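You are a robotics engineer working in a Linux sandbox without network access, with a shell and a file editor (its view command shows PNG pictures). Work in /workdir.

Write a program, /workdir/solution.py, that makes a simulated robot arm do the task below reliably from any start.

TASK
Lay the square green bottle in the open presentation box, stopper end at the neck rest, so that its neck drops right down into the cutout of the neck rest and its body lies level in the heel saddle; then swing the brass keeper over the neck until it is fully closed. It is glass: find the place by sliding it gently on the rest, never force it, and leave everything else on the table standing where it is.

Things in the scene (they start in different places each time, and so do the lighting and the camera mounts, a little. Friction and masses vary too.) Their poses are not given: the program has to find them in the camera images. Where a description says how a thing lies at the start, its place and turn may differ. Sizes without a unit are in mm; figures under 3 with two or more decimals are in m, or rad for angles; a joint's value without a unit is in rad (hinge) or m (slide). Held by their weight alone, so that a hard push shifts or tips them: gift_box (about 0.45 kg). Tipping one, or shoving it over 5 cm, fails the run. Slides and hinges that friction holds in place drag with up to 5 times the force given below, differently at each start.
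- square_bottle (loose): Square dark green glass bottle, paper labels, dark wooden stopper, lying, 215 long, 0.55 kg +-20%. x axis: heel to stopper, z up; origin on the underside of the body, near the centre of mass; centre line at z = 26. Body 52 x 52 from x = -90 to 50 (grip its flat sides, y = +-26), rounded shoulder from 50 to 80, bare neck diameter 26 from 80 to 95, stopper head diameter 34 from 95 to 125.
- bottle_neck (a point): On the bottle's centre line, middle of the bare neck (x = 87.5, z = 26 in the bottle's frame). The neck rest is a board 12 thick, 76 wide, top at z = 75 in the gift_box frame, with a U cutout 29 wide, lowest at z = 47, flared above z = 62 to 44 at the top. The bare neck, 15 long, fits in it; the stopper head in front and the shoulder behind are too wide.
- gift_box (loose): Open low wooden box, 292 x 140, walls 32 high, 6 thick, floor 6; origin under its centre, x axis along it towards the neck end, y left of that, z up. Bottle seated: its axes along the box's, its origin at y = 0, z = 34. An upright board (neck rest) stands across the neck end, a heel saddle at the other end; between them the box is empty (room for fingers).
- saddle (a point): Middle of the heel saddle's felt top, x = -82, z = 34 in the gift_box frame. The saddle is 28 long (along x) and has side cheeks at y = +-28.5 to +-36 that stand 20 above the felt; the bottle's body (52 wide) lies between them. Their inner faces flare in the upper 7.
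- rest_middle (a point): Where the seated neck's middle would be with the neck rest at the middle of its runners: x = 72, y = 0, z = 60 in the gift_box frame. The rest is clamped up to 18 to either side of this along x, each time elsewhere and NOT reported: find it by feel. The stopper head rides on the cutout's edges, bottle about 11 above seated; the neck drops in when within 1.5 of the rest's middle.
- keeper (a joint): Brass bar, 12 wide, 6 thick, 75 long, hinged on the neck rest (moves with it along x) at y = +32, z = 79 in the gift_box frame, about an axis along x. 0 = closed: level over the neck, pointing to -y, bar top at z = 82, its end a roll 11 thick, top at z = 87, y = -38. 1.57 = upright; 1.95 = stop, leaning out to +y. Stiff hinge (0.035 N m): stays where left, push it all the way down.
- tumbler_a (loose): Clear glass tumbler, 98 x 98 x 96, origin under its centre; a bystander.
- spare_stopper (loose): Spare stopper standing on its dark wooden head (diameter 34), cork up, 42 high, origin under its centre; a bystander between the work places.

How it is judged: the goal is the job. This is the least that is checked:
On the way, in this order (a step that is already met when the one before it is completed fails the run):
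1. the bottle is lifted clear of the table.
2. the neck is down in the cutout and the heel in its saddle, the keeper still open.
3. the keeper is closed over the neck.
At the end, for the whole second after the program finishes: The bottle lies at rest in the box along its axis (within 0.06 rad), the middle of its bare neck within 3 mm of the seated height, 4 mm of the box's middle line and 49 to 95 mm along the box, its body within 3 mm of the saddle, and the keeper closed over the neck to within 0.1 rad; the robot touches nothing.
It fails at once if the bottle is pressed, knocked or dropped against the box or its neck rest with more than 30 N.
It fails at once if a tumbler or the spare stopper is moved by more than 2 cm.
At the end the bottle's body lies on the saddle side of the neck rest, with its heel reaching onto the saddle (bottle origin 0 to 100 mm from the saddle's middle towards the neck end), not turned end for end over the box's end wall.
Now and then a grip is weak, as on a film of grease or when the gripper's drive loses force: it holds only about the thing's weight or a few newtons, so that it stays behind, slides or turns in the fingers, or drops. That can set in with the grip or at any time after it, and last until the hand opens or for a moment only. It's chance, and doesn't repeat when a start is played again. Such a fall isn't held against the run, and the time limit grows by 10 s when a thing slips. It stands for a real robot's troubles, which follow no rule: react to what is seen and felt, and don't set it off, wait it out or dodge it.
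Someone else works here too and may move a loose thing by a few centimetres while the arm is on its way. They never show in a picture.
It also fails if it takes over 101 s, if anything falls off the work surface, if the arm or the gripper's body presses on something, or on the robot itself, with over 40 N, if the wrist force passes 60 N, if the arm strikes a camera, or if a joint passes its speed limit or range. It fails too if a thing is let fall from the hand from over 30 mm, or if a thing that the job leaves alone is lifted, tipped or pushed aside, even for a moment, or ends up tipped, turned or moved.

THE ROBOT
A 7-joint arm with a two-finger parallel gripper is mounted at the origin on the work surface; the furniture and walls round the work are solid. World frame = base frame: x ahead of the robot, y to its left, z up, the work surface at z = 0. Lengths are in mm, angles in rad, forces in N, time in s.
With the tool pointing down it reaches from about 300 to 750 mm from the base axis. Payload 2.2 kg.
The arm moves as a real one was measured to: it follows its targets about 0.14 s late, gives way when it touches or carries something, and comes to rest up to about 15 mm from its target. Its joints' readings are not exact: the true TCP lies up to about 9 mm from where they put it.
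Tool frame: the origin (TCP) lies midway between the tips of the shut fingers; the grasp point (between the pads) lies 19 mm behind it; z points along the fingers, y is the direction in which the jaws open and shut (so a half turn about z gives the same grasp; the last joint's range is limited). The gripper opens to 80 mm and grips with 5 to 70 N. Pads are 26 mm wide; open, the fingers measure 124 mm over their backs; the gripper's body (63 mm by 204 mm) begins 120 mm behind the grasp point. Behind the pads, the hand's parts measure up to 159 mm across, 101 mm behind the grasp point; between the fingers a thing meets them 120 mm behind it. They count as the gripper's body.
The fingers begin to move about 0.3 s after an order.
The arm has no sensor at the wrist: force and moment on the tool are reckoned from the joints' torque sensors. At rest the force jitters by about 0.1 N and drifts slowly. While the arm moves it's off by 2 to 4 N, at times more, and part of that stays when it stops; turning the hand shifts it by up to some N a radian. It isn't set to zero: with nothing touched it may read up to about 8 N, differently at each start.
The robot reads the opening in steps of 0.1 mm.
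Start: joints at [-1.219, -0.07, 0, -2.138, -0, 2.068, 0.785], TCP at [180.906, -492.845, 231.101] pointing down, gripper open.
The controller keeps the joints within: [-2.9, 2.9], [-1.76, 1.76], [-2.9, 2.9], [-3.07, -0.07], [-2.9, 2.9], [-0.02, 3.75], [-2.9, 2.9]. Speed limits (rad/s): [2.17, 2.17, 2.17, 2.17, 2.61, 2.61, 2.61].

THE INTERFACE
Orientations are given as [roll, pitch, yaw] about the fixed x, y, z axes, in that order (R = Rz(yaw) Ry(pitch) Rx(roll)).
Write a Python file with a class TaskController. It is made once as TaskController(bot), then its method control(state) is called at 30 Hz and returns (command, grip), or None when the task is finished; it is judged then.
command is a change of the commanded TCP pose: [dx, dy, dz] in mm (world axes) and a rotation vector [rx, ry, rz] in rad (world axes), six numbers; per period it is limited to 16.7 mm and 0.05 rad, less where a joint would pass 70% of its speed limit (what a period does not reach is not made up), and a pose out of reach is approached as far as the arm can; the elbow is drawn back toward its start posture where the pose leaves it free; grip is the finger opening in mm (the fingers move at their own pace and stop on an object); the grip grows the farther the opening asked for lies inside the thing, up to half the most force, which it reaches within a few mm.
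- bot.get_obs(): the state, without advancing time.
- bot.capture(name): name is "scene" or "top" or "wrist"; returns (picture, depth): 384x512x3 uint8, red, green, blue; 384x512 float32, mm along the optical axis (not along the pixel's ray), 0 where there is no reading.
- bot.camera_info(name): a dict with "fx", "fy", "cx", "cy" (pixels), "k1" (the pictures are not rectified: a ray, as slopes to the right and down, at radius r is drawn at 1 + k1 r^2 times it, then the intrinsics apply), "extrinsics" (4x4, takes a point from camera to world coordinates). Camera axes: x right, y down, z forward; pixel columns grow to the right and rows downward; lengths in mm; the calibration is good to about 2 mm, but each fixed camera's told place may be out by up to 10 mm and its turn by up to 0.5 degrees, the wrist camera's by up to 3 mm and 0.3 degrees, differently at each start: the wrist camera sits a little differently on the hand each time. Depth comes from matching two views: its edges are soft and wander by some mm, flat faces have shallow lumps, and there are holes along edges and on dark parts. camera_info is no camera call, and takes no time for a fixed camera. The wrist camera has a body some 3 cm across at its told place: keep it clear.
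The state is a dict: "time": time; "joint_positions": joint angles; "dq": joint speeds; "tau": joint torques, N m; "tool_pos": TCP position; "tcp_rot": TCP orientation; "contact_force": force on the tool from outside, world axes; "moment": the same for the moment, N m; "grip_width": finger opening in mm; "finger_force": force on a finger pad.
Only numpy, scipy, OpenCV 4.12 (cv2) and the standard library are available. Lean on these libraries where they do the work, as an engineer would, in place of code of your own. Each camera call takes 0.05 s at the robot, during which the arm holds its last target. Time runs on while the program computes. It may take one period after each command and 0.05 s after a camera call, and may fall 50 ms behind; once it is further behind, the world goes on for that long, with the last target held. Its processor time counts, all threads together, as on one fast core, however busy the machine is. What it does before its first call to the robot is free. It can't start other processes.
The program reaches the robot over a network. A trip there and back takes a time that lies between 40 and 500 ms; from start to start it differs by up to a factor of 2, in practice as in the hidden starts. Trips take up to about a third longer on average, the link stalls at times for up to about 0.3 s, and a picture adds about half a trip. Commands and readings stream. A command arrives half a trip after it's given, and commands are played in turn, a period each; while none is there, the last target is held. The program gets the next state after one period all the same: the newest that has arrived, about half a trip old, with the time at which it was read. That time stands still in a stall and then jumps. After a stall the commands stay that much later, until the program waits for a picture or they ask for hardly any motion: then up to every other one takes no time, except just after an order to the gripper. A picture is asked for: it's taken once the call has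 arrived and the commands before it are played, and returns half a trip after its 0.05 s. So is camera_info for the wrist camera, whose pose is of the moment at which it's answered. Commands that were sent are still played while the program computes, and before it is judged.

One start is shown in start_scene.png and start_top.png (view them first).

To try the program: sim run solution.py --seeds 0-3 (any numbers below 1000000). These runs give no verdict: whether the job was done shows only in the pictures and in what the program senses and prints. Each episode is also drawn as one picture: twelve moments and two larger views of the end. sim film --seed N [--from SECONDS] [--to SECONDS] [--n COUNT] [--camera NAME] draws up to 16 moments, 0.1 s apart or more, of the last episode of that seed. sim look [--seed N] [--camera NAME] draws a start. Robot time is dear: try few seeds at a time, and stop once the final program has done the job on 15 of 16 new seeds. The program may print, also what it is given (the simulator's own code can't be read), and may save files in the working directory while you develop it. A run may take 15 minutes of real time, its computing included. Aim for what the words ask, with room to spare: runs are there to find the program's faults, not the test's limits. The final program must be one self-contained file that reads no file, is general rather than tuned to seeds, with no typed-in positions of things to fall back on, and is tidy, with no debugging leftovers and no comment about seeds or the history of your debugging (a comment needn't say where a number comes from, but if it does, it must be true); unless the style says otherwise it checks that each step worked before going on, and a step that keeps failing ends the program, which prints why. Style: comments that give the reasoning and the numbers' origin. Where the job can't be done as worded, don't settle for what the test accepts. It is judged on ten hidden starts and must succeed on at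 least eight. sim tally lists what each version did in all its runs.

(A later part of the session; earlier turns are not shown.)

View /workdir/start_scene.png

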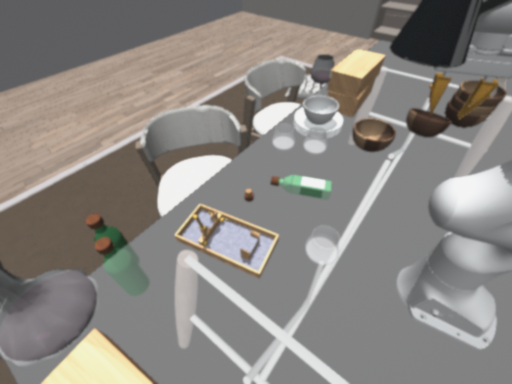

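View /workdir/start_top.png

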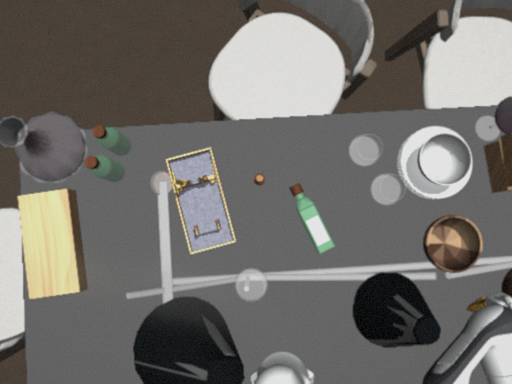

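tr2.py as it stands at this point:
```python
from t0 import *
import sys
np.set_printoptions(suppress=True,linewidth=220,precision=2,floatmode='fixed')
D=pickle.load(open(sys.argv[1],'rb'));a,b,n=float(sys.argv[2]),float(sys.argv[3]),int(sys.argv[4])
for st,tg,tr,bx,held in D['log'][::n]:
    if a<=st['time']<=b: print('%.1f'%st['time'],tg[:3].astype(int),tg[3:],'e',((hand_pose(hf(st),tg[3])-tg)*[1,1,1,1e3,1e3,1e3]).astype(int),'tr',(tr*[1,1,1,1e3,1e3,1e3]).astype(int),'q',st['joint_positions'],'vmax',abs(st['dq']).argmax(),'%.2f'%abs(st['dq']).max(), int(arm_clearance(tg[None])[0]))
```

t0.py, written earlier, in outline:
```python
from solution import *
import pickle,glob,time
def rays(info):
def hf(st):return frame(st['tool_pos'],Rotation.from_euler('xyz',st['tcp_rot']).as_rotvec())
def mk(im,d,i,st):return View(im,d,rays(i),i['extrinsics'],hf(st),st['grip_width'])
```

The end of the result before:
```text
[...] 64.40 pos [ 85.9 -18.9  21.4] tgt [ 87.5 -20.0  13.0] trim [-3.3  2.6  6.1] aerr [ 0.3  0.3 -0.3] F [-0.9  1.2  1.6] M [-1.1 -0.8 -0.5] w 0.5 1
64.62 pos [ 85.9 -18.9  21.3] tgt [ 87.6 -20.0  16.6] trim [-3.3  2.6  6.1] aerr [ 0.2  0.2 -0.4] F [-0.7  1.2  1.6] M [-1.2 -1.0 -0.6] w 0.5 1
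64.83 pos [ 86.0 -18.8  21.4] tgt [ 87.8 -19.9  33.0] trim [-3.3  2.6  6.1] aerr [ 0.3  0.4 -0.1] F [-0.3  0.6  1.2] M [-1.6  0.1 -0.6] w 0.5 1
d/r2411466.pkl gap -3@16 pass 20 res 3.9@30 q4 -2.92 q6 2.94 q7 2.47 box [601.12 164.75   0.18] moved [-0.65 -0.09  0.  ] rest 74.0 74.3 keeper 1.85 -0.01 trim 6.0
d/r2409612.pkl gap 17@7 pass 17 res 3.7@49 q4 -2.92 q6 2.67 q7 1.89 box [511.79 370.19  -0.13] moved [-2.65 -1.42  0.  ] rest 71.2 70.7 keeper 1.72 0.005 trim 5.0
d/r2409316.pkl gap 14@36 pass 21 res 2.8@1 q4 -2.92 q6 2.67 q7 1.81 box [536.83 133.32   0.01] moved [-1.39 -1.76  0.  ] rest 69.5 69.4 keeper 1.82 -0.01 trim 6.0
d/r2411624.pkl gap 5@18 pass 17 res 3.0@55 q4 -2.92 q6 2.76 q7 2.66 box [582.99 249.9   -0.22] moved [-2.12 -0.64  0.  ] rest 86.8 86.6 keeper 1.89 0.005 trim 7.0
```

```bash
cd /workdir; python3 tr2.py d/r2411466.pkl 9 31 15; cat > an17.py <<'E'
from t0 import *
S=[l[0] for f in ('r2411466','r2409612','r2409316','r2411624') for l in pickle.load(open(f'd/{f}.pkl','rb'))['log']]
r=np.array([s['tau'][0]+np.cross(s['tool_pos']/1000,s['contact_force'])[2]+s['moment'][2] for s in S])
a=np.array([np.cross(hf(s)[:3,2],s['contact_force'])[2] for s in S]);d=np.array([np.tanh(s['dq'][0]/.01) for s in S])
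c=np.linalg.lstsq(np.c_[a,d],r,rcond=None)[0];print(c,abs(r).max(),abs(r-c[0]*a).max(),r.std(),(r-c[0]*a).std())
E
python3 an17.py
```

```text
9.0 [613  92 156] [1.09 0.07 0.11] e [  -7   23    1 -273  -19   41] tr [0 0 0 0 0 0] q [ 0.08  0.21  0.06 -2.01  0.16  2.30  0.01] vmax 6 1.10 42
9.5 [618  34 148] [ 1.65  0.11 -0.01] e [  -6   32    2 -316  -19   62] tr [0 0 0 0 0 0] q [ 0.02  0.33  0.06 -1.81  0.07  2.07 -0.50] vmax 6 1.01 59
10.0 [623 -23 139] [ 2.21  0.15 -0.13] e [  -2   31    0 -299  -14   64] tr [0 0 0 0 0 0] q [ 0.00  0.40  0.06 -1.73 -0.14  2.01 -1.01] vmax 6 0.94 61
10.5 [628 -81 131] [ 2.77  0.19 -0.24] e [   8   32   -2 -297  -34   58] tr [0 0 0 0 0 0] q [-0.03  0.34  0.05 -1.90 -0.33  2.26 -1.48] vmax 6 0.98 45
11.0 [ 632 -125  125] [ 3.19  0.22 -0.33] e [   6   19   -3 -201  -28   36] tr [0 0 0 0 0 0] q [-0.13  0.24  0.01 -2.15 -0.43  2.64 -1.99] vmax 6 1.00 36
11.5 [ 633 -136  123] [ 3.29  0.23 -0.36] e [  2  -3  -5 -18  -5   1] tr [0 0 0 0 0 0] q [-0.25  0.21  0.03 -2.27 -0.33  2.88 -2.45] vmax 6 0.32 24
12.3 [ 635 -137  121] [ 3.29  0.23 -0.35] e [ 1  1 -1  4 -1 -5] tr [0 0 0 0 0 0] q [-0.25  0.21  0.04 -2.27 -0.32  2.88 -2.47] vmax 2 0.00 24
12.8 [ 663 -154   77] [ 3.26  0.24 -0.31] e [-17   9  18  11 -10  -5] tr [0 0 0 0 0 0] q [-0.20  0.29 -0.02 -2.19 -0.34  2.85 -2.43] vmax 1 0.54 27
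13.3 [ 663 -154   77] [ 3.26  0.24 -0.31] e [ 0  1 -7  5 -3  7] tr [ 0  0  3 -1  1 -2] q [-0.17  0.39 -0.05 -2.11 -0.34  2.86 -2.42] vmax 5 0.05 27
13.8 [ 663 -154   77] [ 3.26  0.24 -0.31] e [ 3  0  1 -1  1 -6] tr [-2  0  5 -4  0 -1] q [-0.16  0.38 -0.07 -2.11 -0.34  2.86 -2.42] vmax 4 0.03 27
14.6 [ 669 -158   60] [ 3.26  0.25 -0.31] e [-5  2 16  0  2  1] tr [-2  0  5 -3  0  0] q [-0.14  0.38 -0.08 -2.12 -0.34  2.86 -2.42] vmax 0 0.09 22
15.1 [ 680 -165   28] [ 3.26  0.25 -0.31] e [-12   2  18  -3  -1   7] tr [-2  0  5 -3  0  0] q [-0.13  0.46 -0.10 -2.09 -0.33  2.90 -2.42] vmax 1 0.20 11
15.6 [ 683 -166   21] [ 3.26  0.25 -0.31] e [-5  0  0 -3 -3  7] tr [-2  0  5 -3  0  0] q [-0.13  0.53 -0.11 -2.04 -0.32  2.93 -2.43] vmax 1 0.06 7
16.1 [ 683 -166   21] [ 3.26  0.25 -0.31] e [-3  0  0 -3 -1  6] tr [ 0  0  4 -2  0 -4] q [-0.12  0.54 -0.12 -2.04 -0.30  2.93 -2.44] vmax 6 0.07 7
16.6 [ 683 -166   21] [ 3.26  0.25 -0.31] e [-2  0  1  2  0  3] tr [ 1  0  4 -2  0 -8] q [-0.12  0.54 -0.12 -2.04 -0.29  2.93 -2.45] vmax 4 0.02 7
17.1 [ 683 -166   21] [ 3.26  0.25 -0.31] e [0 0 0 0 3 1] tr [ 1  0  4 -2  0 -8] q [-0.09  0.55 -0.14 -2.03 -0.28  2.94 -2.45] vmax 0 0.00 7
17.6 [ 683 -166   21] [ 3.26  0.25 -0.31] e [ 1  0  1 -1  0 -4] tr [ 1  0  4 -2  0 -8] q [-0.09  0.55 -0.14 -2.03 -0.26  2.94 -2.47] vmax 4 0.01 7
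18.2 [ 678 -158   31] [ 3.20  0.25 -0.31] e [ 6 -7 -7 60  5 -3] tr [ 1  0  4 -2  0 -8] q [-0.08  0.55 -0.15 -2.03 -0.26  2.94 -2.47] vmax 4 0.04 18
18.7 [ 661 -128   31] [ 2.98  0.25 -0.31] e [ 16 -23  -2 171   2   0] tr [ 1  0  4 -2  0 -8] q [ 0.06  0.53 -0.26 -2.05 -0.25  2.90 -2.31] vmax 6 0.70 40
19.2 [644 -97  31] [ 2.75  0.25 -0.31] e [ 15 -19  -2 169   3   0] tr [ 1  0  4 -2  0 -8] q [ 0.27  0.52 -0.40 -2.07 -0.30  2.81 -1.96] vmax 6 0.65 53
19.7 [638 -86  31] [ 2.66  0.25 -0.31] e [ 2  0 -2 37 -6  2] tr [ 1  0  4 -2  0 -8] q [ 0.39  0.51 -0.45 -2.07 -0.31  2.69 -1.67] vmax 6 0.35 57
20.2 [638 -86  22] [ 2.66  0.25 -0.31] e [ 0  0  8 -2  8 -3] tr [ 1  0  4 -2  0 -8] q [ 0.40  0.51 -0.45 -2.06 -0.34  2.66 -1.60] vmax 4 0.09 56
20.7 [638 -86  20] [ 2.66  0.25 -0.31] e [-2  0  2 -5 -4  5] tr [ 1  0  4 -2  0 -8] q [ 0.36  0.51 -0.41 -2.06 -0.35  2.67 -1.60] vmax 2 0.03 56
21.2 [636 -86  22] [ 2.66  0.24 -0.30] e [ 0  0  0  3  9 -9] tr [ 1  0  4 -2  0 -8] q [ 0.36  0.51 -0.41 -2.06 -0.38  2.67 -1.57] vmax 0 0.01 56
21.7 [636 -86  22] [ 2.66  0.24 -0.30] e [ 0 -2 -1 -6 -1 -1] tr [ 1  0  4 -2  0 -8] q [ 0.32  0.51 -0.38 -2.06 -0.38  2.67 -1.57] vmax 2 0.05 56
22.2 [634 -81  34] [ 2.66  0.24 -0.30] e [  4  -3 -12  14   8  -4] tr [ 1  0  4 -2  0 -8] q [ 0.32  0.51 -0.37 -2.05 -0.40  2.67 -1.57] vmax 4 0.06 58
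22.7 [627 -66  77] [ 2.66  0.24 -0.30] e [ 11 -13 -40  -3   4  -6] tr [ 1  0  4 -2  0 -8] q [ 0.32  0.47 -0.36 -2.05 -0.41  2.63 -1.55] vmax 5 0.25 64
23.2 [617 -67  98] [ 2.73  0.13 -0.30] e [ 16   2 -17 -60 112 -10] tr [ 1  0  4 -2  0 -8] q [ 0.32  0.36 -0.33 -2.08 -0.44  2.55 -1.55] vmax 1 0.07 45
23.7 [606 -69 122] [ 2.81  0.01 -0.30] e [ 20  -2 -24 -69  94  -1] tr [ 1  0  4 -2  0 -8] q [ 0.19  0.26 -0.26 -2.19 -0.29  2.68 -1.78] vmax 6 1.15 37
24.2 [606 -69 122] [ 2.81  0.01 -0.30] e [ 3 -3  1 -2  1 -7] tr [ 0  0  3 -1  0 -6] q [ 0.08  0.14 -0.18 -2.29 -0.13  2.73 -2.01] vmax 2 0.05 37
25.2 [623 -78  73] [ 2.65  0.00 -0.16] e [ -19    9   41  125    6 -104] tr [ 0  1  3 -1  0 -5] q [ 0.06  0.16 -0.15 -2.27 -0.13  2.68 -1.97] vmax 5 0.54 47
25.7 [623 -78  73] [ 2.65  0.00 -0.16] e [ 1  0 -4  6 13 -2] tr [ 0  1  4 -2 -2 -4] q [ 0.02  0.35 -0.13 -2.09 -0.06  2.58 -1.92] vmax 3 0.03 46
26.2 [623 -78  73] [ 2.65  0.00 -0.16] e [ 2 -1  0  0  2 -4] tr [-2  2  6 -6 -9 -2] q [ 0.00  0.34 -0.11 -2.09 -0.06  2.58 -1.92] vmax 1 0.04 46
27.1 [625 -80  59] [ 2.65  0.00 -0.16] e [-2  3 14  0 -5 -1] tr [-2  2  5 -6 -9 -1] q [-0.01  0.33 -0.10 -2.10 -0.05  2.58 -1.92] vmax 1 0.02 41
27.6 [630 -83  24] [ 2.65  0.01 -0.16] e [-8  4 20  0 -1  5] tr [-2  2  5 -6 -9 -1] q [-0.01  0.39 -0.10 -2.09 -0.05  2.62 -1.92] vmax 1 0.16 27
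28.1 [632 -84  13] [ 2.65  0.01 -0.16] e [-5  2  2  0  0  5] tr [-2  2  5 -6 -9 -1] q [-0.03  0.46 -0.09 -2.07 -0.05  2.67 -1.92] vmax 1 0.08 22
28.6 [632 -84  13] [ 2.65  0.01 -0.16] e [-3  2  1  1 -1  4] tr [ 0  1  5 -7 -8 -3] q [-0.03  0.47 -0.09 -2.07 -0.05  2.67 -1.92] vmax 3 0.00 22
29.1 [632 -84  13] [ 2.65  0.01 -0.16] e [-1  2  1  1 -1  2] tr [ 1  0  3 -8 -7 -6] q [-0.03  0.47 -0.09 -2.06 -0.05  2.67 -1.92] vmax 1 0.01 22
29.6 [632 -84  13] [ 2.65  0.01 -0.16] e [0 1 0 2 0 1] tr [ 1 -1  3 -8 -7 -6] q [-0.03  0.47 -0.09 -2.06 -0.06  2.68 -1.92] vmax 1 0.02 22
30.1 [632 -84  13] [ 2.65  0.01 -0.16] e [ 0  0  0 -1  0  0] tr [ 1 -1  3 -8 -7 -6] q [-0.03  0.48 -0.09 -2.06 -0.06  2.68 -1.92] vmax 4 0.05 22
30.6 [632 -84  21] [ 2.65  0.01 -0.16] e [ 0  0 -8 -2  0  0] tr [ 1 -1  3 -8 -7 -6] q [-0.04  0.48 -0.08 -2.06 -0.07  2.68 -1.91] vmax 0 0.08 25
[0.256 1.138] 3.9178221973964225 3.831875248688304 1.0509220619834712 1.036025065777569
```

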